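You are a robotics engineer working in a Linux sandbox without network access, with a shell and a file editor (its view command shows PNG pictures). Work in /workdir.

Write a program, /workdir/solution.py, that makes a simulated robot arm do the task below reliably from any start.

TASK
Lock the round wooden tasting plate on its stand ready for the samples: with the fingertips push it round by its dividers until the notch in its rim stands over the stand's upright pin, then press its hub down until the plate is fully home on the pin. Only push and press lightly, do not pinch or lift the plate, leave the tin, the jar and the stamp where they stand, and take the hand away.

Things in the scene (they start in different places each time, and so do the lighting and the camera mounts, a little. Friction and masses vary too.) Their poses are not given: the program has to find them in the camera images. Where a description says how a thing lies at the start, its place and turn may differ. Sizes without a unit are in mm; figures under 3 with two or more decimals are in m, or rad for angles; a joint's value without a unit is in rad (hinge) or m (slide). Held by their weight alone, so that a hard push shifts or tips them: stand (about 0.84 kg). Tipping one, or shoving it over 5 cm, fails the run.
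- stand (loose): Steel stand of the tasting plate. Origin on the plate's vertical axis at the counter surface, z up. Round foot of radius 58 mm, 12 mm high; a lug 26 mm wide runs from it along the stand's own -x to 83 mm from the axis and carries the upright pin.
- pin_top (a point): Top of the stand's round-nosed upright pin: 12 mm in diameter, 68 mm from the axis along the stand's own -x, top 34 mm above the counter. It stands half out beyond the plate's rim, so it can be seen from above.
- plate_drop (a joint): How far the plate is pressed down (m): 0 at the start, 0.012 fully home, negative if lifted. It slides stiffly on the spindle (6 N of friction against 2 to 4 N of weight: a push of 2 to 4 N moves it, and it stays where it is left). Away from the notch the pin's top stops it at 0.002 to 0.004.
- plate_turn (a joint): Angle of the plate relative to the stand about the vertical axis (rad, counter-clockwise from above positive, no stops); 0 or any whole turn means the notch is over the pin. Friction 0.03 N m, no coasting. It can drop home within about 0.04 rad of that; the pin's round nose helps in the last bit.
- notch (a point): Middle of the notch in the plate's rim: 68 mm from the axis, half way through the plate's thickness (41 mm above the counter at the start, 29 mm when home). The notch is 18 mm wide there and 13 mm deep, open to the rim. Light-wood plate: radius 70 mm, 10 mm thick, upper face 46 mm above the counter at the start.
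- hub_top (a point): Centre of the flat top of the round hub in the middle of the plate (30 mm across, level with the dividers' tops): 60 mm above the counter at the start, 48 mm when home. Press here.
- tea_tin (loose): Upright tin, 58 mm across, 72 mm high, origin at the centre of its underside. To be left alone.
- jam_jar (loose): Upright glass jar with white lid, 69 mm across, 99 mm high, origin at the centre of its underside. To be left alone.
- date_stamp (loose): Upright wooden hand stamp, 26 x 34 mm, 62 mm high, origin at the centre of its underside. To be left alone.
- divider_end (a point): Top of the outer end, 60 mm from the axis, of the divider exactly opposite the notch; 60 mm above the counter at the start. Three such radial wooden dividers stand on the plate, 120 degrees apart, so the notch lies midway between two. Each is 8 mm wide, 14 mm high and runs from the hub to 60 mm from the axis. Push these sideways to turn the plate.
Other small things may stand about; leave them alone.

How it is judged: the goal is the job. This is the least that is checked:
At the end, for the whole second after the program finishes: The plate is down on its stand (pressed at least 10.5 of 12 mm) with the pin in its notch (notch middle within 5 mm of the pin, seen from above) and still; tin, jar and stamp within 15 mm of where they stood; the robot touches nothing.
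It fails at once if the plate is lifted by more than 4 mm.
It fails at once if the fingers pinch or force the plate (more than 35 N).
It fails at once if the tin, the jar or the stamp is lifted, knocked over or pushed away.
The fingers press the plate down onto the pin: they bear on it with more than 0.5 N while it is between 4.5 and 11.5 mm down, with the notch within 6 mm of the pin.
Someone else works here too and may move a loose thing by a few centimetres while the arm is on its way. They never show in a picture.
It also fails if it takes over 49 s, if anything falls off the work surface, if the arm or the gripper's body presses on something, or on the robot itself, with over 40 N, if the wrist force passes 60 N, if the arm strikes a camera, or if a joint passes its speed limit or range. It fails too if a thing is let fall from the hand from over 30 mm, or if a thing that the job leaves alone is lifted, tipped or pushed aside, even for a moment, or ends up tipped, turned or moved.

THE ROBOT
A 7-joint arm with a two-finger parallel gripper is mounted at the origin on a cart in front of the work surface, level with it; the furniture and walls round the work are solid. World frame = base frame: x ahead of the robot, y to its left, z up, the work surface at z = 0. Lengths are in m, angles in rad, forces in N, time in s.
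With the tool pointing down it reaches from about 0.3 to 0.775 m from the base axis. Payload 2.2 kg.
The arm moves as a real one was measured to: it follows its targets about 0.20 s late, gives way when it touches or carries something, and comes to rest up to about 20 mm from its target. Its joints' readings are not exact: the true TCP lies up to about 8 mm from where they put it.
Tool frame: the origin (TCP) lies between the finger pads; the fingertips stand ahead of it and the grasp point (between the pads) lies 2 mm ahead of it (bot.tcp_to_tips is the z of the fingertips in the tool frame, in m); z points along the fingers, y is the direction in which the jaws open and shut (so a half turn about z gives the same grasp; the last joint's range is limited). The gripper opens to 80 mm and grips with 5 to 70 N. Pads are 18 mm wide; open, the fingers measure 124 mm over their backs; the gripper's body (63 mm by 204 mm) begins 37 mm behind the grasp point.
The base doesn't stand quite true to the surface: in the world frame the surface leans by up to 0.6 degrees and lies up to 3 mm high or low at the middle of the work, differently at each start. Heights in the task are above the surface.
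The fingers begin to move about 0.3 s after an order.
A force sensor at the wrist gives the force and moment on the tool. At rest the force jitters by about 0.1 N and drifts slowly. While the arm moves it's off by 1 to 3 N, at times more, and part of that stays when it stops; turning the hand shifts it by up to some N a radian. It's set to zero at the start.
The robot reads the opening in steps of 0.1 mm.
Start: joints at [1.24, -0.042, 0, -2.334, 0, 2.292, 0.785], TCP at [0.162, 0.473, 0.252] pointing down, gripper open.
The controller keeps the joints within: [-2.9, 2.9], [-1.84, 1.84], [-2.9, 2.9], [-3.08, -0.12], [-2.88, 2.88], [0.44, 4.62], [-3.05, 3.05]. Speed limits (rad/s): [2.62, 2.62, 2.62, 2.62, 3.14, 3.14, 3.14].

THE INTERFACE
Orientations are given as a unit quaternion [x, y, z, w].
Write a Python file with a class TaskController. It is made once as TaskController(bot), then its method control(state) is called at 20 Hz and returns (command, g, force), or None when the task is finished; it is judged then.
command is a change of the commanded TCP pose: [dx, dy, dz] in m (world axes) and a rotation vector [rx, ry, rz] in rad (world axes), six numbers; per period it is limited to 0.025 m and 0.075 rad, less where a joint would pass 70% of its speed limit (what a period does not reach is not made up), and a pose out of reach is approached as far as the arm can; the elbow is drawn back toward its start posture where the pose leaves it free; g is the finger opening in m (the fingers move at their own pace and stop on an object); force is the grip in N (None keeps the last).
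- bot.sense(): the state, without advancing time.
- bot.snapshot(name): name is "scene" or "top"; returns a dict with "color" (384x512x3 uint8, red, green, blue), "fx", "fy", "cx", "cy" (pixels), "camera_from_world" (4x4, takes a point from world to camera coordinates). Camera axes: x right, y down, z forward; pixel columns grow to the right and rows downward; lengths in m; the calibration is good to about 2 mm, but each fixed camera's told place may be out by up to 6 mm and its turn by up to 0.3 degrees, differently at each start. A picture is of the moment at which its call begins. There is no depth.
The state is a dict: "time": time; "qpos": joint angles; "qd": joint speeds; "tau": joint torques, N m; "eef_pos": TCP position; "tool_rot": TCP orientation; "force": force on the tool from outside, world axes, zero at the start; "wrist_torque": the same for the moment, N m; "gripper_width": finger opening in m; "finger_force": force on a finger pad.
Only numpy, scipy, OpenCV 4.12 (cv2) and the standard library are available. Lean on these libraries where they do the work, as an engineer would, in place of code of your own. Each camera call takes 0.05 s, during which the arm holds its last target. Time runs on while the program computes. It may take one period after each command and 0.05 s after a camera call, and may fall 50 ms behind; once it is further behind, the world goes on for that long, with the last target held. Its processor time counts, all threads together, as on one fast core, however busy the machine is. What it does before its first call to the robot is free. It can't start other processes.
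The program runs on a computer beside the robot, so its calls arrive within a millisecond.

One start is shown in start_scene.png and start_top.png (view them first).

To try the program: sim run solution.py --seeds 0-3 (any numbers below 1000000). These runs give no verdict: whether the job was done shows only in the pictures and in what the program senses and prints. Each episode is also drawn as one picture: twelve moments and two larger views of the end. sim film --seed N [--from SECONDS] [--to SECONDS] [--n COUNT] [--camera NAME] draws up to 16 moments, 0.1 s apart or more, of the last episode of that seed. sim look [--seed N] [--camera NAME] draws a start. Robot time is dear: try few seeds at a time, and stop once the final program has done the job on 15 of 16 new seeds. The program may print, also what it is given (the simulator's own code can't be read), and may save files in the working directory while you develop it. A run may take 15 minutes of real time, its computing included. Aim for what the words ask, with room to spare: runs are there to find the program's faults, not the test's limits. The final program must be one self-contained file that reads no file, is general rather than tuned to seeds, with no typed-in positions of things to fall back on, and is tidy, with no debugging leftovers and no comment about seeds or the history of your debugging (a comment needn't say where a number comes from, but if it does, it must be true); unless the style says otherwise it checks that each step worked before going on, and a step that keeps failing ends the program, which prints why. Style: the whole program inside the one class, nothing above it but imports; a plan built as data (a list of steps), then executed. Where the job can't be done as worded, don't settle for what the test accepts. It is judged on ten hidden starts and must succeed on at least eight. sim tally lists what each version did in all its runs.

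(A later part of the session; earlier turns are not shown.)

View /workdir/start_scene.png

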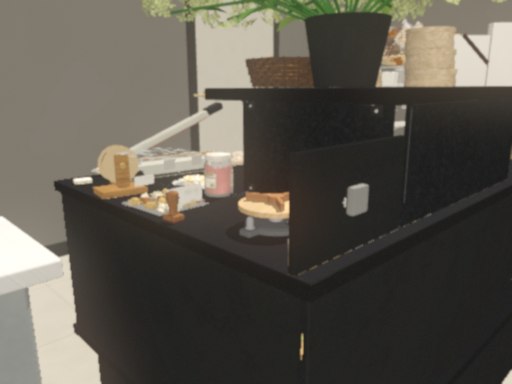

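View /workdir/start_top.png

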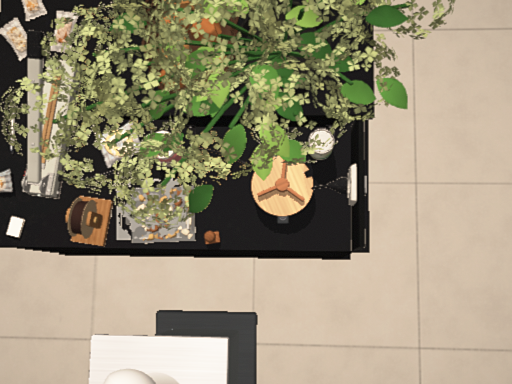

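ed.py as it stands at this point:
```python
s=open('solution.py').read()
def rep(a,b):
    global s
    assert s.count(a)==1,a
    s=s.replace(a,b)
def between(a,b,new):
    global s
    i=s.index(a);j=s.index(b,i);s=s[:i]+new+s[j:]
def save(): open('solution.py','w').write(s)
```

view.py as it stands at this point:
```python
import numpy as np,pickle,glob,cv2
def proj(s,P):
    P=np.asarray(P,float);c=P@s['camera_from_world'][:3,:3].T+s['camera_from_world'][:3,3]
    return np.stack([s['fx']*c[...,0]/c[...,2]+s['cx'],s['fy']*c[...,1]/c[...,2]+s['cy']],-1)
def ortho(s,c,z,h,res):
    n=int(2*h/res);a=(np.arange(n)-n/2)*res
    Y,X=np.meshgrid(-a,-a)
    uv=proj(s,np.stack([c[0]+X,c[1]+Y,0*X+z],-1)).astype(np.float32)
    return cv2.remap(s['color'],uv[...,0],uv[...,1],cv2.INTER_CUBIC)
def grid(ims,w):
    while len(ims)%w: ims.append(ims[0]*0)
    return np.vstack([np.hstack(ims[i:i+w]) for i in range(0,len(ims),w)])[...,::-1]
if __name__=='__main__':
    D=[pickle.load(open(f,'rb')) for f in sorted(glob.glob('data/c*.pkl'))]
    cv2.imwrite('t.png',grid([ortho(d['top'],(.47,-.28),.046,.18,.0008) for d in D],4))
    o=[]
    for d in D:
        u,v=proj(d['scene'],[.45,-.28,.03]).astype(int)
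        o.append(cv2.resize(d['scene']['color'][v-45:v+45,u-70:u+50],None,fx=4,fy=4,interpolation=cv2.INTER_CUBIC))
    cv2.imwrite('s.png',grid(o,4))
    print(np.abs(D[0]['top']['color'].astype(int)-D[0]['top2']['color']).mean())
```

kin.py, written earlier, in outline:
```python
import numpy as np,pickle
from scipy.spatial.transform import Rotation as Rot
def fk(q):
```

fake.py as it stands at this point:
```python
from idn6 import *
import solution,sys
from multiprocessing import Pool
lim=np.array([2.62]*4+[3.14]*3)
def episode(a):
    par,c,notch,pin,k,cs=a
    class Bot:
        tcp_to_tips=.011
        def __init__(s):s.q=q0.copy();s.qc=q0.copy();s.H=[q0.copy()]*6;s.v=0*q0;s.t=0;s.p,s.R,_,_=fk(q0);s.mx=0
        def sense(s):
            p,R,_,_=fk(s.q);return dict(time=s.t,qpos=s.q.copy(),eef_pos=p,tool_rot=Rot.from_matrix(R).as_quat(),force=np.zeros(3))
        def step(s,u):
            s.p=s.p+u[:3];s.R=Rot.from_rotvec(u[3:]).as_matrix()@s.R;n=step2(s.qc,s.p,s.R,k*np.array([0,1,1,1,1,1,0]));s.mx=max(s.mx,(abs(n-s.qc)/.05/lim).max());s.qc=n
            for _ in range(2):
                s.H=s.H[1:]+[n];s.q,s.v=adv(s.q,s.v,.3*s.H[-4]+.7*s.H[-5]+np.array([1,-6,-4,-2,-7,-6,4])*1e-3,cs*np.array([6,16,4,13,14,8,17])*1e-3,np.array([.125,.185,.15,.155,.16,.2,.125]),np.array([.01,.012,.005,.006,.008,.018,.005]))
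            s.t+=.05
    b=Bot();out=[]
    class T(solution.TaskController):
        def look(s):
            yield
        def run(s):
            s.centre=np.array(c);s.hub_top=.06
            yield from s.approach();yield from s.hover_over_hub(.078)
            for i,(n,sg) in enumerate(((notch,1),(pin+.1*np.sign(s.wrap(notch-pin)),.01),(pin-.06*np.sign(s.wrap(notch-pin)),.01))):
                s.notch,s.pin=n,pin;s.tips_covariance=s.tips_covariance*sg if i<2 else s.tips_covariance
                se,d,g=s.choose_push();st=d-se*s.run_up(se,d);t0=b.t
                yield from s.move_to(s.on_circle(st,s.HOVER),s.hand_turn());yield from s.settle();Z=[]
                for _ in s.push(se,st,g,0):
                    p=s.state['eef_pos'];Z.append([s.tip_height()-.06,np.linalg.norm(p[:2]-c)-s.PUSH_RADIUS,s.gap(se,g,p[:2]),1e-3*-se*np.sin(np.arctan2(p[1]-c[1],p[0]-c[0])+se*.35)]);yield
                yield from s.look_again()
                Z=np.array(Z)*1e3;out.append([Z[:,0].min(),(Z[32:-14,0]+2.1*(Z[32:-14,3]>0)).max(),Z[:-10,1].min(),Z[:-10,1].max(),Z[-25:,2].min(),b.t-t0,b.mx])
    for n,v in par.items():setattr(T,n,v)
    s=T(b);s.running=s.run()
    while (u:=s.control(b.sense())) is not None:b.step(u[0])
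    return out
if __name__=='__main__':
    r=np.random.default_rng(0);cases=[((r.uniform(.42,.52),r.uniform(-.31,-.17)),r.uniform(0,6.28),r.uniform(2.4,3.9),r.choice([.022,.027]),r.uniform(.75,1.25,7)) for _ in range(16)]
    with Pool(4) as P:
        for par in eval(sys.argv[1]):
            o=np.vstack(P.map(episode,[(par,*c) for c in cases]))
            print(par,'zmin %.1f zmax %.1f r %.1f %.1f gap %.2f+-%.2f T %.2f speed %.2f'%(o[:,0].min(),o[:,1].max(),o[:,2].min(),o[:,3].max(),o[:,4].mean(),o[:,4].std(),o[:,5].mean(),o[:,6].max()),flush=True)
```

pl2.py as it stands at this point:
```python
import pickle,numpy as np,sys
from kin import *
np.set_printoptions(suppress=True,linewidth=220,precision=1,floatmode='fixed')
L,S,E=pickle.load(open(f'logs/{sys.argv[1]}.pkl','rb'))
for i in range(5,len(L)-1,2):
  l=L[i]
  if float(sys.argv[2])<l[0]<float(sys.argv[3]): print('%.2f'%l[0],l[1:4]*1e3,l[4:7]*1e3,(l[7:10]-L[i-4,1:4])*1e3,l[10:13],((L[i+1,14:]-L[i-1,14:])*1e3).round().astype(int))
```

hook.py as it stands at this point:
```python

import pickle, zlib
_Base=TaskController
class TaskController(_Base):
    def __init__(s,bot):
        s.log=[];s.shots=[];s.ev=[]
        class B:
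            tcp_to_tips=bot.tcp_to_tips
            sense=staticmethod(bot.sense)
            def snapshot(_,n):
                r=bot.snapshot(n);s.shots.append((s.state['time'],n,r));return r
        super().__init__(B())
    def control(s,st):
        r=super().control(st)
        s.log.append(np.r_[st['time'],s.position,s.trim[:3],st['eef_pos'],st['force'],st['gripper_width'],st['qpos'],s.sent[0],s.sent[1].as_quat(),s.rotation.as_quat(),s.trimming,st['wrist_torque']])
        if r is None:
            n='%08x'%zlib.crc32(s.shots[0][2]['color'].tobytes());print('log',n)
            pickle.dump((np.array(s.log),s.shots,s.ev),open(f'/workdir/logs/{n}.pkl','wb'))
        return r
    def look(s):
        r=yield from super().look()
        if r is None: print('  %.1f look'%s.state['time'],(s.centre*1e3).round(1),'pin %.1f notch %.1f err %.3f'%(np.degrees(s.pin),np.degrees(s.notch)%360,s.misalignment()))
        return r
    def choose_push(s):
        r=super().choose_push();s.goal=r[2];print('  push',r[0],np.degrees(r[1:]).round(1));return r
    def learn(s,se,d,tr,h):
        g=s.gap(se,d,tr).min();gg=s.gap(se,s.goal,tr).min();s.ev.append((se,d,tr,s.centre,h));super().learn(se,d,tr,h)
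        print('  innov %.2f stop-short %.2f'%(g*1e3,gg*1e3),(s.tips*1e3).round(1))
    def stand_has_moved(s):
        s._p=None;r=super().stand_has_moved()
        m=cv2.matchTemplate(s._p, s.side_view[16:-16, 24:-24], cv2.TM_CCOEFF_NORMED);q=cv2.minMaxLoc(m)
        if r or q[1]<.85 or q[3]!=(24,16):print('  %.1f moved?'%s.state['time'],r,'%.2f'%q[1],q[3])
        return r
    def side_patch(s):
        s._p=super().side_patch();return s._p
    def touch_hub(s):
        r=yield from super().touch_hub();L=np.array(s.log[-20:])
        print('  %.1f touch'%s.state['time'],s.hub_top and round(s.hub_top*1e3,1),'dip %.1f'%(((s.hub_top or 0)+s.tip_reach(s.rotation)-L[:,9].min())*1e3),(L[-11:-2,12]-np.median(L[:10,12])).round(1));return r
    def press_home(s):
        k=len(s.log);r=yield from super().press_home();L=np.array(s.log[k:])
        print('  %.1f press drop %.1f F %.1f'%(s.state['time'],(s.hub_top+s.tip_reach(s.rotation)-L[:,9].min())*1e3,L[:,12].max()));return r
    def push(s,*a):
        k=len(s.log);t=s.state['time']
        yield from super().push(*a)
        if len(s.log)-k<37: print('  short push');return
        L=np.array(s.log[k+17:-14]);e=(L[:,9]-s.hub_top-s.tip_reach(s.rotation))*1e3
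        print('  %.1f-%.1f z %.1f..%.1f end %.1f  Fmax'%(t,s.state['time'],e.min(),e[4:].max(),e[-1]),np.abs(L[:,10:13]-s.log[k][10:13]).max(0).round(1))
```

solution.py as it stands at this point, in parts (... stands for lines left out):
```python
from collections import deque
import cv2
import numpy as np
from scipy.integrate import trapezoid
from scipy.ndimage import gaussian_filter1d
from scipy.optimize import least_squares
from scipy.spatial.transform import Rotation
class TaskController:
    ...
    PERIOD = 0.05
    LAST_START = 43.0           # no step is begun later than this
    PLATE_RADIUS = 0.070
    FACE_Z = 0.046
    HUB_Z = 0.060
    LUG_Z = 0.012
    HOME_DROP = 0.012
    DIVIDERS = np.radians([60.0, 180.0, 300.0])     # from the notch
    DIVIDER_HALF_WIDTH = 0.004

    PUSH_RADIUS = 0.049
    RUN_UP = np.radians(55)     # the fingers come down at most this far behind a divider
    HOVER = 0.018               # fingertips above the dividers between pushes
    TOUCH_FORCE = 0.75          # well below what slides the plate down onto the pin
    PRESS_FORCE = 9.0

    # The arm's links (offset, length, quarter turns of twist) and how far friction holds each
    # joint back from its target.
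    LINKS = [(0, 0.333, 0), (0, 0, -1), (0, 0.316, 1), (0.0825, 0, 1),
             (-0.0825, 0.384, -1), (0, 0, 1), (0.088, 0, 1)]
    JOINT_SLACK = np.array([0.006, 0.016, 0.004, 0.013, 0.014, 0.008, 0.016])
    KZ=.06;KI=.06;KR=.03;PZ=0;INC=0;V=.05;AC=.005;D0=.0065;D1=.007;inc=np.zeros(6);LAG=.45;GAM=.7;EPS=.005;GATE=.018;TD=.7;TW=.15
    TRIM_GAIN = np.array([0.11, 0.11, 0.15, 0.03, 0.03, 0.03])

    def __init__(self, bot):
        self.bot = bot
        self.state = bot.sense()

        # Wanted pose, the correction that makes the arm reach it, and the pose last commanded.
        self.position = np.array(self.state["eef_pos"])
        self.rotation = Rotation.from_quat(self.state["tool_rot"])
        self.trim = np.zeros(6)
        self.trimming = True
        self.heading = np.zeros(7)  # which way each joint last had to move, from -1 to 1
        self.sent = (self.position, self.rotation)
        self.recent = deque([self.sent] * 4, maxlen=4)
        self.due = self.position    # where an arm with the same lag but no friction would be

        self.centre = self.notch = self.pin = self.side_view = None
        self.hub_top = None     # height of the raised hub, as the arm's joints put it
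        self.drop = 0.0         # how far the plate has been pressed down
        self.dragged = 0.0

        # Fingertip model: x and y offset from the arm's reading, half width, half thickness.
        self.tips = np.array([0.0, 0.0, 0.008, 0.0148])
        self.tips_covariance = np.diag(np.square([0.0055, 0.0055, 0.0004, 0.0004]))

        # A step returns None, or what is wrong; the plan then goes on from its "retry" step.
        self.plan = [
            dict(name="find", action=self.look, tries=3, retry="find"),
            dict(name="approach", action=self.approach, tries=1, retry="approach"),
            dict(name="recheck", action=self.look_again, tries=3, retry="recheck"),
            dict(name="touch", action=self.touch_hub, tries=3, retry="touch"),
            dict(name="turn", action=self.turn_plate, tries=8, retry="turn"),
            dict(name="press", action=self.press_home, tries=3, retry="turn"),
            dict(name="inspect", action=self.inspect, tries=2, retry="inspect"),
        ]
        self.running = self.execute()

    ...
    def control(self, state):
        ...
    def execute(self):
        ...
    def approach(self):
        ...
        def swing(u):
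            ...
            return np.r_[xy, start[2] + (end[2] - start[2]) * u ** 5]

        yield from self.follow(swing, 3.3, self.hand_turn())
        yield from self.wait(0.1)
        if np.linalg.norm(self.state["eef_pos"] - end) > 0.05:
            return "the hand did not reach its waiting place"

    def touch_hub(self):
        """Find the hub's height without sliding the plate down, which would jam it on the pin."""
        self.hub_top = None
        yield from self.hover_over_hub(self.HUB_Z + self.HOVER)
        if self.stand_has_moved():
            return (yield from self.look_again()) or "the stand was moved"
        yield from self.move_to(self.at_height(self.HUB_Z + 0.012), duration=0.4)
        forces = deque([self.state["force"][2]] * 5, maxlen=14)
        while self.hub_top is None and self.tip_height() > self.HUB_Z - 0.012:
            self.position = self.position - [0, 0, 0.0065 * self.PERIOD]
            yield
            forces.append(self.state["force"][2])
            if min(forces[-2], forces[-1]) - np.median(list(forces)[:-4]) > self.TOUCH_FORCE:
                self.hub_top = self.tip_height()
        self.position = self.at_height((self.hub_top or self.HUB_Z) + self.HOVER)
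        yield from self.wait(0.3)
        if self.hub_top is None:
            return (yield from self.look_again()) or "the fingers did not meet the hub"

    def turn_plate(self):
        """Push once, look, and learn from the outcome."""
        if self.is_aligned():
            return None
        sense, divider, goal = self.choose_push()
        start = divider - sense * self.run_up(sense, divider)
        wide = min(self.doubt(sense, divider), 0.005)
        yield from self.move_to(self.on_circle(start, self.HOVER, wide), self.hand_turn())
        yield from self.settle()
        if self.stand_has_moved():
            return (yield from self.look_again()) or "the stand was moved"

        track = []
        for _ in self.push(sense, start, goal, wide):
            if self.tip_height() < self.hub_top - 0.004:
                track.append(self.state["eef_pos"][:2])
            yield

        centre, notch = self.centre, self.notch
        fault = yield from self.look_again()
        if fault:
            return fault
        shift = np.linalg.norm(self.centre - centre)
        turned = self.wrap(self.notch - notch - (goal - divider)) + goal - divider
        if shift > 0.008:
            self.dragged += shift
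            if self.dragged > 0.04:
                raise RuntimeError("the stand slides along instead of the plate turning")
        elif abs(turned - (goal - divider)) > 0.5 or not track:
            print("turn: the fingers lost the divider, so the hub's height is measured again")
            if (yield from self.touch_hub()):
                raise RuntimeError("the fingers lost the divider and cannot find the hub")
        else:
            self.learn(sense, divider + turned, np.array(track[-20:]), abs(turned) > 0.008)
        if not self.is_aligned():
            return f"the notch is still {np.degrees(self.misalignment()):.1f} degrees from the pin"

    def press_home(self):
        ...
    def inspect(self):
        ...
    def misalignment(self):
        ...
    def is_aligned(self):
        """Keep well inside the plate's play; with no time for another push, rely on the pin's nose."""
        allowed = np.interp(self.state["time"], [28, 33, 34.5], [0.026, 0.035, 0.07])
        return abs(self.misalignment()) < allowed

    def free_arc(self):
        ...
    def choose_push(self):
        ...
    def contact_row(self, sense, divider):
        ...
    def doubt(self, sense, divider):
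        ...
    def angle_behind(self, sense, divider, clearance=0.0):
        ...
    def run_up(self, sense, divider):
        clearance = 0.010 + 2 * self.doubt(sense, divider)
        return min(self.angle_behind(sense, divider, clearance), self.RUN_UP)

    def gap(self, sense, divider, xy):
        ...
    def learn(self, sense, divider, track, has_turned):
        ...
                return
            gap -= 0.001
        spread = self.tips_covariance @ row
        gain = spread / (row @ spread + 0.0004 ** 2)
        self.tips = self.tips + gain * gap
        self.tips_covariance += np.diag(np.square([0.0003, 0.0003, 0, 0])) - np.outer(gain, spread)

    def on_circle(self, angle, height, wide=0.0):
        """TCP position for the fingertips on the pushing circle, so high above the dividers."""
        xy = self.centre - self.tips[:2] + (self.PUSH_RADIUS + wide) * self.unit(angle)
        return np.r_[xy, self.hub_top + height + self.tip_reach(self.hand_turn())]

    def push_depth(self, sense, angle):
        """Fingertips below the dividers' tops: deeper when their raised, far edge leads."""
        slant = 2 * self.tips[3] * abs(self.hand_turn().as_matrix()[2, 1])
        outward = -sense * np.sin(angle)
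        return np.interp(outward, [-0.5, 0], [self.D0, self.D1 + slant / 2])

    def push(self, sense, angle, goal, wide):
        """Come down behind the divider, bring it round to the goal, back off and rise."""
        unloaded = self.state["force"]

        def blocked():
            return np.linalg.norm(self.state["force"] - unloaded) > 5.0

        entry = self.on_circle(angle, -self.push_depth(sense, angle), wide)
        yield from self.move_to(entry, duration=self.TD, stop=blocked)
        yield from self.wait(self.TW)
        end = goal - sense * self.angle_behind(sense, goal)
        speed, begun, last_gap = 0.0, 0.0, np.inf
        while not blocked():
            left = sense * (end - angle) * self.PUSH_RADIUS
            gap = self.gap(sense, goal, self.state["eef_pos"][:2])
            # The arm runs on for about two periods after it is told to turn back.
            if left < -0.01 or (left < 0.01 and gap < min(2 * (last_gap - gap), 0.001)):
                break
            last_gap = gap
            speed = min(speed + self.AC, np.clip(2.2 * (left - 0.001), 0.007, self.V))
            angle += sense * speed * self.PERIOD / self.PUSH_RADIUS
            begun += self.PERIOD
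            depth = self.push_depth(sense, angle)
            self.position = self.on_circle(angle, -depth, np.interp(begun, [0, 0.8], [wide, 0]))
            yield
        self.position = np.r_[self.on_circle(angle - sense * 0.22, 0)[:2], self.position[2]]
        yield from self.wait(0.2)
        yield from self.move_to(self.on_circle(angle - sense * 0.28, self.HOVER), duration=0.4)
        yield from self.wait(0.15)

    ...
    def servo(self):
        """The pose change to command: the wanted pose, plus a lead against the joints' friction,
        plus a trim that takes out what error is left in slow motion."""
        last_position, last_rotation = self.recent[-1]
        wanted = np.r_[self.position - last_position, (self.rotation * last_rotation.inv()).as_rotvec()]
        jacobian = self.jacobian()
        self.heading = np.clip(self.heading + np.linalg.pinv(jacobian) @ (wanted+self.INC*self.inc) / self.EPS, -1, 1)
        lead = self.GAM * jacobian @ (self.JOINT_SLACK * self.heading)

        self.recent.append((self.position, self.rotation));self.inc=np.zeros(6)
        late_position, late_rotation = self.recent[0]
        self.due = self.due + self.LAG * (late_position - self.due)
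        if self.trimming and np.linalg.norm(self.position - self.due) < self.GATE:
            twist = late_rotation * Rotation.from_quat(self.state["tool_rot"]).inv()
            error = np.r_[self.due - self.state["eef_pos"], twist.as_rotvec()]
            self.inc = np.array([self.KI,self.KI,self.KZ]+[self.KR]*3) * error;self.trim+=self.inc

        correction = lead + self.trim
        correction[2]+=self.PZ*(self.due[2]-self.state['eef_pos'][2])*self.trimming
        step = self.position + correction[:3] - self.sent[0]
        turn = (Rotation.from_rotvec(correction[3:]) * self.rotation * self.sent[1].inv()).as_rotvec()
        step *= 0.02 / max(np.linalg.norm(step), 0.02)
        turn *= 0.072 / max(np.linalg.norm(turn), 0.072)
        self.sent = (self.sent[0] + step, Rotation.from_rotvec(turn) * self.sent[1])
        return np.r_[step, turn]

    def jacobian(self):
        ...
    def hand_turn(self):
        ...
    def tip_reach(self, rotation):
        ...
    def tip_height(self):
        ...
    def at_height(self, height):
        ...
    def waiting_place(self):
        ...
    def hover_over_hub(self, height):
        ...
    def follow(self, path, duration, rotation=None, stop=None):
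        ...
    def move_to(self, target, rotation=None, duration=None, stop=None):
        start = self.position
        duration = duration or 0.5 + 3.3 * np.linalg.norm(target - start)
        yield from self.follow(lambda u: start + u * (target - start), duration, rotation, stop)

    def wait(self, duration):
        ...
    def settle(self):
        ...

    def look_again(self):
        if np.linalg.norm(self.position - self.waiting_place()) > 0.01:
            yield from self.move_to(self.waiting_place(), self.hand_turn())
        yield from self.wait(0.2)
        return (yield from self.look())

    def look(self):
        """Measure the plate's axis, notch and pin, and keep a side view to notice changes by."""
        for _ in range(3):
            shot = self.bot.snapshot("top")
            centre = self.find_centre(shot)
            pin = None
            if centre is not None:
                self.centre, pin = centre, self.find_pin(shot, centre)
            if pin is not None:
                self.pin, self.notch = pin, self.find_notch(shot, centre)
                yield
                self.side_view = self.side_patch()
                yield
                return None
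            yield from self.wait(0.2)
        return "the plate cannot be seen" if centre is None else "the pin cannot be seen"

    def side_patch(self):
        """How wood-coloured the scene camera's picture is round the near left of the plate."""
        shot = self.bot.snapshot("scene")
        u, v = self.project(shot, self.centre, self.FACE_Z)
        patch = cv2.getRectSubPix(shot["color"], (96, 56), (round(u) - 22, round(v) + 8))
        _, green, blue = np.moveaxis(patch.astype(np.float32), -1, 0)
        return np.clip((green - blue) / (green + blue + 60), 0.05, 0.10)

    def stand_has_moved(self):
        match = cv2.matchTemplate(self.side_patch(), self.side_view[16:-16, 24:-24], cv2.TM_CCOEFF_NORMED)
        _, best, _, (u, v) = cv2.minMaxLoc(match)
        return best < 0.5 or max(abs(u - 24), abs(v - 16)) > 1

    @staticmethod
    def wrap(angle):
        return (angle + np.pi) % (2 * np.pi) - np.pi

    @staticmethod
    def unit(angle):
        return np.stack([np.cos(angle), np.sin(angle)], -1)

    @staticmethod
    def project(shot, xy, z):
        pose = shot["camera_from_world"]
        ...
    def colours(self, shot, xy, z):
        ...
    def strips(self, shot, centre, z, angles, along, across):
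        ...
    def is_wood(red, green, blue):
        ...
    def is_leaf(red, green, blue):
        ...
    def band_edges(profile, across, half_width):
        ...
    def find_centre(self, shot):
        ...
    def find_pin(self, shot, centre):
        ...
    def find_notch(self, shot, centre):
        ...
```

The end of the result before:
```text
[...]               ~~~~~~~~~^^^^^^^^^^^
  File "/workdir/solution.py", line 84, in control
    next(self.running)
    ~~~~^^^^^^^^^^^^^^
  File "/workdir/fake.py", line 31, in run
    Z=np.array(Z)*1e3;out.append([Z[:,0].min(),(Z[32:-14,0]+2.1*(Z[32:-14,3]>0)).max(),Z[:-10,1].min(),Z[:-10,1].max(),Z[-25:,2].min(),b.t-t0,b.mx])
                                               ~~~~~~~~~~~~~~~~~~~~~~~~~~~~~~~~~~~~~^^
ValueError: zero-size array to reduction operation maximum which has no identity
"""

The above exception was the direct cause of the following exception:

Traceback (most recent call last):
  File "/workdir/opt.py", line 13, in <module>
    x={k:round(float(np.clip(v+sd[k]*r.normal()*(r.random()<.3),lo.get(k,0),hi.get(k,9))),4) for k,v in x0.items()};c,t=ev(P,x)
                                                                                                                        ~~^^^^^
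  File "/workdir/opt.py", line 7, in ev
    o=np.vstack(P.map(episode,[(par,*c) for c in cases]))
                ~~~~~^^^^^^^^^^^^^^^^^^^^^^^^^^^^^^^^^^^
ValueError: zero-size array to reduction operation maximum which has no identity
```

```bash
cd /workdir; python3 - <<'E'
from ed import *
between("    KZ=.06","\n    def __init__","    TRIM_GAIN = np.array([0.075, 0.075, 0.05, 0.04, 0.04, 0.04])\n")
between('''        """The pose change to command''','''        step = self.position + correction''','''        """The pose change to command: the wanted pose, plus a trim that takes out the error left
        in slow motion, plus a lead that carries each joint through its friction."""
        last_position, last_rotation = self.recent[-1]
        wanted = np.r_[self.position - last_position, (self.rotation * last_rotation.inv()).as_rotvec()]
        self.recent.append((self.position, self.rotation))
        late_position, late_rotation = self.recent[0]
        self.due = self.due + 0.35 * (late_position - self.due)
        twist = late_rotation * Rotation.from_quat(self.state["tool_rot"]).inv()
        error = np.r_[self.due - self.state["eef_pos"], twist.as_rotvec()] * self.trimming
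        if np.linalg.norm(self.position - self.due) < 0.019:
            self.trim += self.TRIM_GAIN * error
            wanted += 0.45 * self.TRIM_GAIN * error

        jacobian = self.jacobian()
        self.heading = np.clip(self.heading + np.linalg.pinv(jacobian) @ wanted / 0.003, -1, 1)
        correction = self.trim + 0.9 * jacobian @ (self.JOINT_SLACK * self.heading)
        correction[2] += 0.3 * error[2]
''')
rep("self.AC","0.007");rep("self.V)","0.048)");rep("self.TD","0.7");rep("self.TW","0.15")
between("    def push_depth","    def push(self","")
rep('''        entry = self.on_circle(angle, -self.push_depth(sense, angle), wide)
        yield from self.move_to(entry, duration=0.7, stop=blocked)
''','''        # The middle of the slanting fingertips goes about half way down the dividers.
        depth = 0.0065 + self.tips[3] * abs(self.hand_turn().as_matrix()[2, 1])
        yield from self.move_to(self.on_circle(angle, -depth, wide), duration=0.7, stop=blocked)
''')
rep("            depth = self.push_depth(sense, angle)\n","")
rep("self.hub_top - 0.004:","self.hub_top - 0.002:")
save()
E
sed -i 's/Z\[32:-14,0\]+2.1\*(Z\[32:-14,3\]>0)/Z[26:-14,0]+2.1*(Z[26:-14,3]>0)/' fake.py; OMP_NUM_THREADS=1 python3 fake.py "[{}]"; mv logs/????????.pkl old; cat solution.py hook.py > dev.py && sim run dev.py --seeds 35,27,32,31
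```

```text
{} zmin -13.2 zmax -2.0 r -3.8 6.3 gap -0.06+-0.15 T 6.32 speed 0.48
seed 35: ran (24.4 s)
  peaks (forces smoothed over 0.04 s; joint_speed as a share of its limit): {'wrist_N': 10.7, 'joint_speed': 0.34}; upsets: ['stand was moved 22 mm at 2.5 s']
  printed:
      0.2 look [ 526.8 -203.9] pin 197.4 notch 265.0 err -1.181
      4.0 look [ 530.3 -226. ] pin 197.3 notch 264.9 err -1.181
      8.3 touch 62.9 dip 0.0 [ 0.1  0.2  0.   0.2  1.2  1.7  1.5  1.  -0.5]
      push -1.0 [564.9 502.5]
      9.2-14.0 z -9.3..-7.0 end -7.7  Fmax [2.2 1.4 1.2]
      15.7 look [ 530.1 -226. ] pin 197.2 notch 198.5 err -0.022
      innov 2.55 stop-short -0.04 [ 1.7  1.9  8.  14.8]
      21.2 press drop 12.5 F 9.8
      23.1 look [ 530.4 -226. ] pin 197.3 notch 198.5 err -0.021
    Done: the plate is home on the pin.
    log cfd7f3aa
seed 27: ran (29.5 s)
  peaks (forces smoothed over 0.04 s; joint_speed as a share of its limit): {'wrist_N': 11.15, 'joint_speed': 0.34}; upsets: ['stand was moved 32 mm at 2.6 s']
  printed:
      0.2 look [ 455.2 -312.3] pin 182.4 notch 122.9 err 1.038
      4.0 look [ 428.4 -294.3] pin 182.4 notch 122.7 err 1.041
      8.0 touch 63.8 dip 0.0 [ 0.1 -0.2 -0.1 -0.   1.4  1.5  1.8  1.  -0.7]
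      push 1.0 [182.7 237.1]
      8.9-13.2 z -8.3..-7.0 end -8.3  Fmax [1.1 1.8 0.9]
      14.7 look [ 428.4 -294.4] pin 182.4 notch 178.1 err 0.074
      innov 0.68 stop-short -0.08 [ 0.6 -0.4  8.  14.8]
    turn: the notch is still 4.2 degrees from the pin
      push 1.0 [238.1 242.4]
      16.2-19.6 z -8.6..-7.3 end -8.4  Fmax [0.7 0.9 0.8]
      21.1 look [ 428.4 -294.4] pin 182.3 notch 182.9 err -0.011
      innov 0.31 stop-short -0.15 [ 1.4  0.7  8.  14.8]
      26.6 press drop 12.5 F 10.4
      28.2 look [ 428.7 -294.6] pin 182.7 notch 183.0 err -0.006
    Done: the plate is home on the pin.
    log 9e15cb20
seed 32: ran (47.35 s)
  peaks (forces smoothed over 0.04 s; joint_speed as a share of its limit): {'wrist_N': 10.57, 'joint_speed': 0.33}
  printed:
      0.2 look [ 496.1 -161. ] pin 188.3 notch 60.2 err 2.236
      4.0 look [ 496.1 -161. ] pin 188.3 notch 60.2 err 2.235
      8.2 touch 63.9 dip 0.0 [-0.3  0.1  0.2  0.5  2.3  1.9  2.1  1.5 -0.6]
      push 1.0 [240.2 332.5]
      9.2-14.4 z -8.2..-7.3 end -8.1  Fmax [2.5 1.7 1.8]
      16.2 look [ 529.8 -157.8] pin 209.0 notch 141.5 err 1.177
    turn: the notch is still 67.5 degrees from the pin
      push 1.0 [201.5 263.7]
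      18.1-22.6 z -9.2..-8.3 end -9.2  Fmax [1.4 1.3 1. ]
      24.4 look [ 529.9 -157.9] pin 209.0 notch 200.8 err 0.144
      innov -2.63 stop-short -0.04 [-2.6  0.4  8.  14.8]
    turn: the notch is still 8.2 degrees from the pin
      push 1.0 [260.8 269. ]
      26.2-29.6 z -9.2..-7.8 end -9.0  Fmax [2.  2.2 1.6]
      31.4 look [ 529.9 -157.9] pin 209.0 notch 215.9 err -0.120
      innov 4.43 stop-short 0.07 [ 0.1 14.4  8.  14.8]
    turn: the notch is still -6.9 degrees from the pin
      push -1.0 [515.9 510.1]
      33.2-36.6 z -9.0..-7.7 end -7.9  Fmax [1.1 1.4 1. ]
      38.5 look [ 529.9 -157.9] pin 209.0 notch 209.1 err -0.001
      innov 0.43 stop-short -0.23 [ 0.1 14.9  8.  14.8]
      44.1 press drop 12.1 F 10.2
      46.0 look [ 531.2 -158.2] pin 208.9 notch 209.0 err -0.001
    Done: the plate is home on the pin.
    log f9007f8f
seed 31: ran (41.2 s)
  peaks (forces smoothed over 0.04 s; joint_speed as a share of its limit): {'wrist_N': 6.97, 'joint_speed': 0.34}; upsets: ['stand was moved 18 mm at 4.4 s']
  printed:
      0.2 look [ 519.5 -277.3] pin 188.9 notch 58.8 err 2.272
      4.0 look [ 519.5 -277.4] pin 188.9 notch 58.8 err 2.271
      5.8 moved? True 0.98 (19, 14)
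      7.6 look [ 519.8 -259.1] pin 189.0 notch 58.2 err 2.283
      7.6 touch None dip -84.6 [ 0.2  0.4 -1.3  0.8  0.2  2.8  2.   1.7  1.4]
    touch: the stand was moved
      9.4 moved? False 0.99 (25, 16)
      11.8 touch 63.8 dip 0.0 [-0.2  0.1  0.2  0.2  1.9  1.6  1.5  1.  -1.4]
      push 1.0 [598.2 659.6]
      12.8-17.2 z -9.2..-7.6 end -8.9  Fmax [1.5 1.3 1.1]
      18.9 look [ 523.1 -261.2] pin 191.6 notch 130.8 err 1.062
      innov 10.40 stop-short 1.89 [ 7.8  6.7  8.  14.8]
    turn: the notch is still 60.8 degrees from the pin
      push 1.0 [190.8 247.3]
      20.6-24.9 z -8.9..-7.6 end -8.8  Fmax [0.8 2.2 1.2]
      26.5 look [ 522.9 -261.3] pin 191.6 notch 185.6 err 0.106
      innov -1.51 stop-short -0.06 [ 6.7  8.   8.  14.8]
    turn: the notch is still 6.1 degrees from the pin
      push 1.0 [245.6 251.6]
      28.1-31.4 z -9.0..-7.6 end -8.8  Fmax [1.1 1.2 1. ]
      33.0 look [ 523.  -261.4] pin 191.6 notch 191.7 err -0.001
      innov 0.01 stop-short -0.02 [ 6.7  8.   8.  14.8]
      38.1 press drop 12.5 F 9.7
      39.9 look [ 523.5 -261.4] pin 191.6 notch 191.7 err -0.001
    Done: the plate is home on the pin.
    log 2ba9a9e4
seed 27 drawn, picture: /workdir/pics/film_58_27.png
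seed 31 drawn, picture: /workdir/pics/film_58_31.png
seed 32 drawn, picture: /workdir/pics/film_58_32.png
seed 35 drawn, picture: /workdir/pics/film_58_35.png
4 run
```

```bash
cd /workdir; cat > cap2.py <<'E'
from view import *
from kin import fk,Rot
o=[]
for f in sorted(glob.glob('logs/????????.pkl')):
    L,S,E=pickle.load(open(f,'rb'));T=[(t,s) for t,n,s in S if n=='top']
    for t,s in (T[1],T[2]):
        l=L[np.searchsorted(L[:,0],t-1e-6)];R=fk(l[14:21])[1];p=l[7:10]-.3*R[:,2]
        im=ortho(s,p,p[2],.11,.0005).copy();im[220,::4]=im[::4,220]=(255,0,0);o.append(im)
cv2.imwrite('t.png',grid(o,4))
E
python3 cap2.py; sed -i 's/L\[i+1,14:\]-L\[i-1,14:\]/L[i+1,14:21]-L[i-1,14:21]/' pl2.py; python3 pl2.py f9007f8f 10 14.2 | cut -c1-95
```

View /workdir/t.png

```text
10.05 [ 442.4 -166.0   68.4] [ 4.2 -2.3  1.9] [-1.1  2.0  3.9] [0.3 4.1 0.4] [-4 12  3  4  0  7
10.15 [ 443.1 -167.1   68.4] [ 4.3 -2.6  1.8] [-0.7  1.3  1.3] [-0.0  4.9 -0.1] [-3  7  2  4  0
10.25 [ 444.1 -169.6   68.4] [ 4.4 -2.7  1.8] [-0.2  0.7  0.1] [ 0.2  4.4 -0.3] [-3  3  2  3  0
10.35 [ 445.5 -173.5   68.4] [ 4.4 -2.8  1.8] [-0.2  0.8  0.0] [ 0.0  4.4 -0.3] [-4  2  1  3  0
10.45 [ 447.6 -178.2   68.4] [ 4.4 -3.0  1.8] [-0.5  1.6  0.1] [ 0.5  4.2 -0.2] [-6  2  1  4  0
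10.55 [ 450.1 -182.6   68.4] [ 4.5 -3.2  1.8] [-1.2  2.4  0.2] [ 1.3  4.3 -0.6] [-8  4  1  7  0
10.65 [ 452.9 -186.7   68.4] [ 4.7 -3.3  1.8] [-1.7  2.4  0.2] [ 1.1  3.2 -0.2] [-9  6  0 10  0
10.75 [ 456.1 -190.4   68.4] [ 4.9 -3.3  1.8] [-2.2  1.7  0.2] [1.2 3.9 0.2] [-9  7  0 12  0 -4
10.85 [ 459.7 -193.8   68.4] [ 5.1 -3.2  1.8] [-2.5  1.0  0.1] [ 0.6  3.6 -0.2] [-7  8  0 14  0
10.95 [ 463.1 -197.2   68.4] [ 5.3 -3.1  1.8] [-2.7  0.5  0.1] [0.2 4.8 0.0] [-5  8  0 15  0 -8
11.05 [ 466.7 -200.2   68.4] [ 5.5 -2.9  1.8] [-2.7  0.3  0.1] [0.9 5.2 0.2] [-4  8  0 16  0 -8
11.15 [ 470.7 -202.9   68.4] [ 5.7 -2.7  1.7] [-2.4  0.5  0.0] [0.7 4.1 0.5] [-3  8  0 16  0 -9
11.25 [ 474.9 -205.2   68.4] [ 5.9 -2.6  1.8] [-2.8  1.1 -0.1] [-1.0  4.8  0.9] [-2  7  0 15  0
11.35 [ 479.4 -207.1   68.4] [ 6.1 -2.6  1.8] [-3.1  1.6 -0.0] [-0.5  4.9 -0.1] [-1  8  0 15  0
11.45 [ 483.9 -208.5   68.4] [ 6.3 -2.8  1.8] [-3.3  2.2 -0.0] [-0.4  5.0 -0.0] [ 0  8  0 16  0
11.55 [ 488.6 -209.5   68.4] [ 6.6 -3.0  1.8] [-3.4  2.4 -0.1] [-0.1  5.8  0.1] [ 0  9  0 17  0
11.65 [ 493.4 -210.0   68.4] [ 6.9 -3.2  1.8] [-3.8  2.3 -0.3] [-1.2  5.5  0.3] [ 0  9  0 16  0
11.75 [ 498.2 -210.0   68.4] [ 7.2 -3.4  1.8] [-4.0  2.0 -0.3] [-0.8  5.2  0.3] [ 0  9  1 17  0
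11.85 [ 503.0 -209.6   68.4] [ 7.5 -3.6  1.9] [-3.8  1.7 -0.3] [-1.8  4.8  0.4] [ 0  9  2 17 -1
11.95 [ 507.7 -208.7   68.4] [ 7.7 -3.7  1.9] [-3.6  1.0 -0.3] [-2.2  4.3  0.4] [ 2  9  0 17 -1
12.05 [ 512.2 -207.4   68.4] [ 7.9 -3.8  1.9] [-3.4  0.2 -0.3] [-1.8  4.3  0.2] [ 3  9  0 16 -1
12.15 [ 515.7 -206.0   68.4] [ 8.1 -3.7  2.0] [-3.1 -0.6 -0.3] [-0.8  4.3  0.8] [ 4  8  0 15 -2
12.25 [ 518.4 -204.7   68.4] [ 8.2 -3.6  2.0] [-2.7 -1.2 -0.3] [-1.7  3.9  1.3] [ 5  7  0 14 -2
12.35 [ 520.5 -203.6   68.4] [ 8.2 -3.5  2.0] [-1.8 -1.4 -0.3] [-1.2  3.6  1.6] [ 5  6  0 11 -2
12.45 [ 522.1 -202.6   68.4] [ 8.2 -3.4  2.0] [-0.9 -1.4 -0.3] [-0.9  3.5  1.0] [ 4  5  0  9 -2
12.55 [ 523.3 -201.8   68.4] [ 8.0 -3.2  2.1] [-0.2 -1.4 -0.3] [-1.8  3.3  1.3] [ 3  4  0  6 -2
12.65 [ 524.3 -201.2   68.4] [ 7.9 -3.1  2.1] [ 0.2 -1.3 -0.4] [-1.1  3.7  0.9] [ 2  2  0  4 -2
12.75 [ 525.0 -200.6   68.4] [ 7.7 -3.0  2.2] [ 0.3 -1.3 -0.4] [-1.0  4.2  1.2] [ 2  2  0  3 -1
12.85 [ 525.6 -200.2   68.4] [ 7.6 -2.8  2.2] [ 0.3 -1.4 -0.5] [-1.0  3.9  0.9] [ 1  1  0  2 -1
12.95 [ 526.2 -199.8   68.4] [ 7.4 -2.6  2.3] [ 0.2 -1.5 -0.6] [-1.1  3.7  1.3] [ 1  1  0  2 -1
13.05 [ 526.7 -199.3   68.4] [ 7.4 -2.4  2.3] [ 0.2 -1.7 -0.7] [-1.4  3.3  1.1] [ 1  1  0  1 -1
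13.15 [ 527.3 -198.9   68.4] [ 7.3 -2.2  2.4] [ 0.1 -1.8 -0.6] [-1.2  3.2  1.0] [ 1  1  0  1 -1
13.25 [ 527.8 -198.4   68.4] [ 7.2 -2.0  2.5] [ 0.1 -1.7 -0.6] [-0.9  3.3  0.7] [ 1  1  0  1 -1
13.35 [ 528.3 -198.0   68.4] [ 7.2 -1.7  2.5] [ 0.1 -1.7 -0.6] [-1.1  3.1  0.9] [ 1  1  0  1 -1
13.45 [ 528.9 -197.5   68.4] [ 7.1 -1.5  2.6] [ 0.1 -1.6 -0.6] [-0.8  3.1  0.9] [ 1  1  0  1 -1
13.55 [ 529.4 -197.0   68.4] [ 7.1 -1.3  2.6] [ 0.1 -1.4 -0.6] [-0.9  3.0  0.9] [ 1  1  0  1 -1
13.65 [ 521.0 -203.3   68.4] [ 7.0 -1.2  2.7] [ 0.1 -1.3 -0.6] [-0.8  2.9  0.9] [ 1  1  0  1 -1
13.75 [ 521.0 -203.3   68.4] [ 7.0 -1.0  2.8] [ 0.0 -1.3 -0.6] [-0.6  4.1  0.4] [-1  0  0  0  0
13.85 [ 520.9 -203.3   69.5] [ 6.4 -1.1  2.8] [ 7.8  2.8 -0.1] [-0.0  4.3  0.4] [-5 -1  0  0  0
13.95 [ 520.2 -203.7   76.5] [ 5.6 -0.9  2.7] [ 7.0 -0.3  0.6] [ 0.7  5.1 -0.3] [-5 -1  0  0  0
14.05 [ 519.3 -204.2   85.8] [ 4.8 -0.6  2.7] [ 6.5 -2.2  0.3] [ 1.0  4.0 -0.4] [-2 -3  0 -2  0
14.15 [ 518.6 -204.6   92.8] [ 3.9 -0.2  3.0] [ 6.4 -2.3 -4.4] [ 0.1  4.0 -1.1] [ -1 -11   0  -
```

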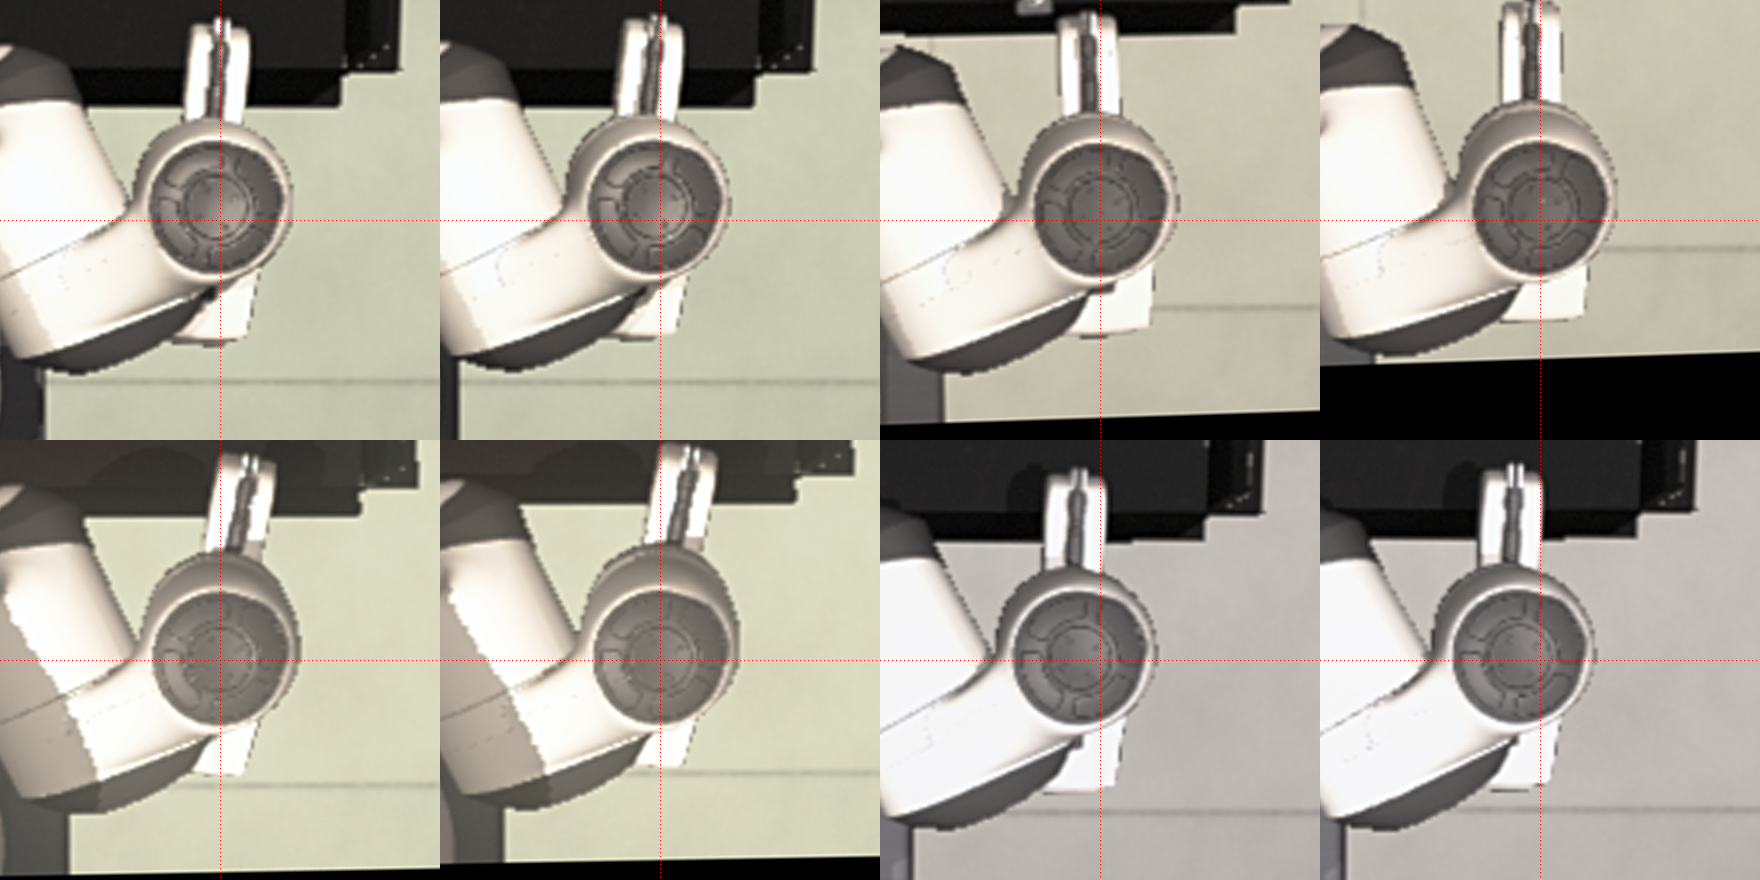

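```bash
cd /workdir; cat > cap3.py <<'E'
from view import *
from kin import fk,Rot
import solution
V=solution.TaskController.__new__(solution.TaskController)
def cap(s,p):
    g=p[:2]+np.moveaxis(np.mgrid[-65:66,-65:66],0,-1)*.001;b=np.log(V.colours(s,g,p[2]).mean(0)+20)
    r=np.hypot(*np.mgrid[-39:40,-39:40]);k=np.float32((r>34)&(r<37.5));k2=np.float32((r>28.5)&(r<32))
    m=cv2.matchTemplate(np.float32(b),k/k.sum()-k2/k2.sum(),cv2.TM_CCORR);i=np.unravel_index(m.argmax(),m.shape)
    return np.array(i)-26,m.max()
known={'logs/2ba9a9e4':(6.7,8),'logs/9e15cb20':(1.4,.7),'logs/f9007f8f':(.1,14.9),'old/005ea153':(5.9,6.2),'old/76facf1d':(4,4.2),'old/d75f052b':(-3.8,11.6),'old/de0fe161':(1,-2.5),'old/e67a4863':(-5.3,5),'old/3028e017':(0,7.6),'old/5f8091c2':(5.6,10.1),'old/cfd7f3aa':(2.1,1),'old/2ba9a9e4':(7.5,8)}
for n,o in known.items():
    L,S,E=pickle.load(open(n+'.pkl','rb'));T=[(t,s) for t,n,s in S if n=='top'];out=[]
    for t,s in T[1:4]:
        l=L[np.searchsorted(L[:,0],t-1e-6)];R=fk(l[14:21])[1];c,m=cap(s,l[7:10]-.3*R[:,2]);out.append(f'{c} {m:.2f}')
    print(n,o,out,np.array(o)-c)
E
python3 cap3.py
```

```text
logs/2ba9a9e4 (6.7, 8) ['[7 3] 0.68', '[7 3] 0.68', '[7 3] 0.68'] [-0.30  5.00]
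logs/9e15cb20 (1.4, 0.7) ['[5 0] 0.73', '[6 0] 0.73', '[6 0] 0.73'] [-4.60  0.70]
logs/f9007f8f (0.1, 14.9) ['[ 1 11] 0.65', '[ 2 11] 0.65', '[ 3 11] 0.66'] [-2.90  3.90]
old/005ea153 (5.9, 6.2) ['[9 1] 0.62', '[10  1] 0.62', '[10  1] 0.62'] [-4.10  5.20]
old/76facf1d (4, 4.2) ['[9 1] 0.71', '[10  1] 0.70', '[10  1] 0.70'] [-6.00  3.20]
old/d75f052b (-3.8, 11.6) ['[3 6] 0.69', '[4 6] 0.68', '[4 6] 0.69'] [-7.80  5.60]
old/de0fe161 (1, -2.5) ['[ 6 -3] 0.68', '[ 7 -4] 0.67', '[ 7 -4] 0.67'] [-6.00  1.50]
old/e67a4863 (-5.3, 5) ['[1 3] 0.65', '[2 3] 0.63', '[3 2] 0.64'] [-8.30  3.00]
old/3028e017 (0, 7.6) ['[7 4] 0.70', '[8 4] 0.68', '[8 4] 0.68'] [-8.00  3.60]
old/5f8091c2 (5.6, 10.1) ['[8 4] 0.60', '[9 4] 0.59', '[9 4] 0.57'] [-3.40  6.10]
old/cfd7f3aa (2.1, 1) ['[ 3 -2] 0.51', '[ 5 -2] 0.46', '[ 5 -3] 0.46'] [-2.90  4.00]
old/2ba9a9e4 (7.5, 8) ['[11  1] 0.66', '[11  1] 0.65', '[12  0] 0.65'] [-4.50  8.00]
```

```bash
cd /workdir; python3 - <<'E'
from ed import *
rep('''            dict(name="touch"''','''            dict(name="sight", action=self.sight_wrist, tries=3, retry="sight"),
            dict(name="touch"''')
rep("[0.0055, 0.0055, 0.0004, 0.0004]","[0.003, 0.003, 0.0004, 0.0004]")
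rep('''    def touch_hub''','''    def sight_wrist(self):
        """Compare where the top camera sees the wrist's dark round cap with where the arm puts it."""
        shot, tcp = self.bot.snapshot("top"), self.state["eef_pos"]
        cap = tcp - Rotation.from_quat(self.state["tool_rot"]).apply([0, 0, self.CAP_HEIGHT])
        expected = cap[:2] + self.CAP_OUTWARD * tcp[:2] / np.linalg.norm(tcp[:2])
        grid = expected + 0.001 * np.moveaxis(np.mgrid[-65:66, -65:66], 0, -1)
        brightness = np.log(self.colours(shot, grid, cap[2]).mean(0) + 20)
        radius = np.hypot(*np.mgrid[-39:40, -39:40])
        light, dark = (radius > 34) & (radius < 37.5), (radius > 28.5) & (radius < 32)
        match = cv2.matchTemplate(brightness, np.float32(light / light.sum() - dark / dark.sum()), cv2.TM_CCORR)
        yield
        if match.max() < 0.15:
            return "the wrist cannot be seen"
        self.tips[:2] = 0.001 * (np.unravel_index(match.argmax(), match.shape) - np.array(match.shape) // 2)

    def touch_hub''')
rep("    TRIM_GAIN =","    CAP_HEIGHT = 0.30           # the wrist's cap above the TCP\n    CAP_OUTWARD = 0.0045        # and away from the base\n    TRIM_GAIN =")
rep("    PUSH_RADIUS = 0.049\n","    PUSH_RADIUS = 0.050         # at the end of a push\n    SWEEP_RADIUS = 0.055        # before that: less force, and well clear of the hub\n")
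rep('''        wide = min(self.doubt(sense, divider), 0.005)
''','')
rep("self.on_circle(start, self.HOVER, wide)","self.on_circle(start, self.SWEEP_RADIUS, self.HOVER)")
rep("self.push(sense, start, goal, wide)","self.push(sense, start, goal)")
rep("def on_circle(self, angle, height, wide=0.0)","def on_circle(self, angle, radius, height)")
rep("on the pushing circle, so high","on a circle round the axis, so high")
rep("(self.PUSH_RADIUS + wide) *","radius *")
rep("def push(self, sense, angle, goal, wide)","def push(self, sense, angle, goal)")
rep("self.on_circle(angle, -depth, wide)","self.on_circle(angle, self.SWEEP_RADIUS, -depth)")
rep("speed, begun, last_gap = 0.0, 0.0, np.inf","speed, last_gap, radius = 0.0, np.inf, self.SWEEP_RADIUS")
rep("            begun += self.PERIOD\n","            radius = np.interp(left, [0.007, 0.022], [self.PUSH_RADIUS, self.SWEEP_RADIUS])\n")
rep("self.on_circle(angle, -depth, np.interp(begun, [0, 0.8], [wide, 0]))","self.on_circle(angle, radius, -depth)")
rep("np.r_[self.on_circle(angle - sense * 0.22, 0)[:2], self.position[2]]","self.on_circle(angle - sense * 0.22, radius, -depth)")
rep("angle - sense * 0.28, self.HOVER","angle - sense * 0.28, radius, self.HOVER")
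rep("self.RUN_UP)\n","self.RUN_UP)\n") 
rep("clearance = 0.010 + 2 *","clearance = 0.009 + 2 *")
rep("0.5 + 3.3 * np","0.5 + 3.0 * np")
rep("[28, 33, 34.5]","[26, 32, 33]")
between("    def look(self)","    @staticmethod\n    def wrap",'''    def look(self):
        """Measure the plate's axis, notch and pin, and keep a side view to notice changes by."""
        self.side_view = self.bot.snapshot("scene")
        for _ in range(3):
            shot = self.bot.snapshot("top")
            centre, pin = self.find_centre(shot), None
            if centre is not None:
                self.centre, pin = centre, self.find_pin(shot, centre)
            if pin is not None:
                self.pin, self.notch = pin, self.find_notch(shot, centre)
                yield
                return None
            yield from self.wait(0.2)
        return "the plate cannot be seen" if centre is None else "the pin cannot be seen"

    def side_patch(self, shot):
        """How wood-coloured a scene camera picture is round the near left of the plate."""
        u, v = self.project(shot, self.centre, self.FACE_Z)
        patch = cv2.getRectSubPix(shot["color"], (96, 56), (round(u) - 22, round(v) + 8))
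        _, green, blue = np.moveaxis(patch.astype(np.float32), -1, 0)
        return np.clip((green - blue) / (green + blue + 60), 0.05, 0.10)

    def stand_has_moved(self):
        """Whether the plate's rim has shifted in the side view since the last look."""
        now, before = self.side_patch(self.bot.snapshot("scene")), self.side_patch(self.side_view)
        match = cv2.matchTemplate(now, before[16:-16, 24:-24], cv2.TM_CCOEFF_NORMED)
        _, best, _, (u, v) = cv2.minMaxLoc(match)
        return best < 0.5 or max(abs(u - 24), abs(v - 16)) > 1

''')
save()
h=open('hook.py').read()
a=h.index("    def stand_has_moved");b=h.index("    def touch_hub")
h=h[:a]+'''    def stand_has_moved(s):
        r=super().stand_has_moved()
        q=cv2.minMaxLoc(cv2.matchTemplate(s.side_patch(s.shots[-1][2]), s.side_patch(s.side_view)[16:-16, 24:-24], cv2.TM_CCOEFF_NORMED))
        if r or q[1]<.85 or q[3]!=(24,16):print('  %.1f moved?'%s.state['time'],r,'%.2f'%q[1],q[3])
        return r
    def sight_wrist(s):
        r=yield from super().sight_wrist();print('  sight',s.tips[:2]*1e3);return r
'''+h[b:]
h=h.replace("np.degrees(r[1:]).round(1)","np.degrees(r[1:]).round(1)%360")
open('hook.py','w').write(h)
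E
cat solution.py hook.py > dev.py && sim run dev.py --seeds 32,12,19,33
```

```text
seed 32: ran (37.6 s)
  peaks (forces smoothed over 0.04 s; joint_speed as a share of its limit): {'wrist_N': 7.32, 'joint_speed': 0.33}
  printed:
      0.1 look [ 496.1 -161. ] pin 188.4 notch 60.2 err 2.236
      3.9 look [ 496.1 -161. ] pin 188.3 notch 60.2 err 2.236
      sight [-1. 14.]
      8.1 touch 64.0 dip 0.0 [-0.1 -0.3 -0.4  0.1  2.4  2.1  2.2  1.4 -1. ]
      push 1.0 [240.2 332. ]
      9.1-14.2 z -8.9..-7.2 end -8.4  Fmax [2.1 1.6 1.2]
      15.8 look [ 496.2 -161.1] pin 188.4 notch 154.6 err 0.589
      innov 2.58 stop-short -0.00 [ 0.1 16.2  8.  14.8]
    turn: the notch is still 33.8 degrees from the pin
      push 1.0 [214.6 246. ]
      17.6-21.4 z -8.5..-7.4 end -8.4  Fmax [1.6 1.7 1.5]
      22.9 look [ 496.1 -161.2] pin 188.5 notch 185.3 err 0.056
      innov -0.52 stop-short 0.08 [-0.4 16.5  8.  14.8]
    turn: the notch is still 3.2 degrees from the pin
      push 1.0 [245.3 248.5]
      24.6-27.9 z -8.7..-7.7 end -8.5  Fmax [0.9 1.1 1.5]
      29.4 look [ 496.1 -161.2] pin 188.5 notch 188.5 err 0.000
      innov -0.04 stop-short -0.04 [-0.4 16.5  8.  14.8]
      34.6 press drop 12.5 F 10.1
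      36.3 look [ 496.9 -161.3] pin 188.6 notch 188.6 err -0.001
    Done: the plate is home on the pin.
    log 89ce6745
seed 12: ran (30.85 s)
  peaks (forces smoothed over 0.04 s; joint_speed as a share of its limit): {'wrist_N': 10.21, 'joint_speed': 0.34}
  printed:
      0.1 look [ 446.5 -303.4] pin 130.2 notch 267.4 err -2.395
      3.9 look [ 446.5 -303.4] pin 130.2 notch 267.4 err -2.395
      sight [-1.  9.]
      8.0 touch 63.9 dip 0.0 [ 0.1  0.  -0.2  0.2  1.7  1.5  1.7  1.  -1.2]
      push -1.0 [87.4 45. ]
      9.1-13.1 z -8.7..-6.8 end -8.6  Fmax [1.9 1.6 1.3]
      14.6 look [ 446.6 -303.4] pin 130.2 notch 224.2 err -1.640
      innov 0.82 stop-short 0.08 [-0.5  8.4  8.  14.8]
    turn: the notch is still -93.9 degrees from the pin
      push -1.0 [164.2  70.7]
      16.2-21.1 z -8.5..-6.6 end -8.4  Fmax [1.6 2.1 1.1]
      22.6 look [ 446.4 -303.1] pin 129.8 notch 131.1 err -0.022
      innov -0.60 stop-short -0.30 [-1.3  7.7  8.  14.8]
      28.0 press drop 12.4 F 10.0
      29.6 look [ 447.  -303.4] pin 130.2 notch 131.3 err -0.019
    Done: the plate is home on the pin.
    log ed27d4ae
seed 19: ran (31.75 s)
  peaks (forces smoothed over 0.04 s; joint_speed as a share of its limit): {'wrist_N': 11.39, 'joint_speed': 0.34}
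  printed:
      0.1 look [ 520.  -191.5] pin 152.5 notch 279.1 err -2.210
      3.9 look [ 520.  -191.5] pin 152.5 notch 279.1 err -2.210
      sight [ 2. 10.]
      8.2 touch 62.7 dip 0.0 [-0.1 -0.3 -0.2 -0.3  1.5  1.8  1.8  1.  -0.7]
      push -1.0 [219.1 108. ]
      9.2-14.6 z -8.9..-6.8 end -8.7  Fmax [3.  1.7 1.4]
      16.2 look [ 520.  -191.4] pin 152.5 notch 169.3 err -0.295
      innov -1.10 stop-short -0.02 [ 1.   9.6  8.  14.8]
    turn: the notch is still -16.9 degrees from the pin
      push -1.0 [229.3 214.7]
      18.1-21.6 z -8.7..-6.6 end -6.9  Fmax [1.  1.8 1.1]
      23.2 look [ 520.  -191.4] pin 152.5 notch 153.1 err -0.011
      innov 1.27 stop-short -0.19 [ 0.6 10.8  8.  14.8]
      28.8 press drop 12.5 F 10.7
      30.4 look [ 520.4 -191.5] pin 152.5 notch 153.3 err -0.013
    Done: the plate is home on the pin.
    log ca6dbfff
seed 33: ran (41.65 s)
  peaks (forces smoothed over 0.04 s; joint_speed as a share of its limit): {'wrist_N': 8.54, 'joint_speed': 0.35}; upsets: ['stand was moved 18 mm at 4.6 s']
  printed:
      0.1 look [ 455.9 -198.6] pin 180.7 notch 24.8 err 2.722
      3.9 look [ 455.9 -198.6] pin 180.7 notch 24.8 err 2.722
      sight [0. 5.]
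      5.8 moved? True 0.96 (31, 14)
      7.5 look [ 474.2 -195.8] pin 180.8 notch 25.0 err 2.720
      7.5 touch None dip -81.5 [-0.7 -2.1 -0.6 -1.6  0.6 -1.3 -0.5 -0.  -0.2]
    touch: the stand was moved
      12.0 touch 61.5 dip 0.0 [ 0.2  0.  -0.1 -0.1  2.4  1.9  1.8  1.1 -1.1]
      push 1.0 [205. 335.]
      12.9-18.6 z -8.9..-6.9 end -8.4  Fmax [2.4 1.5 1.2]
      20.3 look [ 474.2 -195.8] pin 180.8 notch 155.8 err 0.436
      innov 0.74 stop-short -0.08 [ 0.3  5.7  8.  14.8]
    turn: the notch is still 25.0 degrees from the pin
      push 1.0 [215.8 238.4]
      21.9-25.6 z -8.7..-7.3 end -8.5  Fmax [1.2 1.1 0.8]
      27.1 look [ 474.2 -195.8] pin 180.8 notch 176.5 err 0.074
      innov -1.62 stop-short -0.06 [-1.1  6.3  8.  14.8]
    turn: the notch is still 4.2 degrees from the pin
      push 1.0 [236.5 240.8]
      28.8-32.0 z -8.7..-7.8 end -8.5  Fmax [0.8 1.  0.7]
      33.5 look [ 474.1 -195.8] pin 180.8 notch 180.4 err 0.007
      innov -0.32 stop-short -0.04 [-1.3  6.4  8.  14.8]
      38.7 press drop 12.3 F 9.1
      40.4 look [ 474.5 -196. ] pin 180.9 notch 180.4 err 0.009
    Done: the plate is home on the pin.
    log 02879488
seed 12 drawn, picture: /workdir/pics/film_62_12.png
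seed 19 drawn, picture: /workdir/pics/film_62_19.png
seed 32 drawn, picture: /workdir/pics/film_62_32.png
seed 33 drawn, picture: /workdir/pics/film_62_33.png
4 run
```

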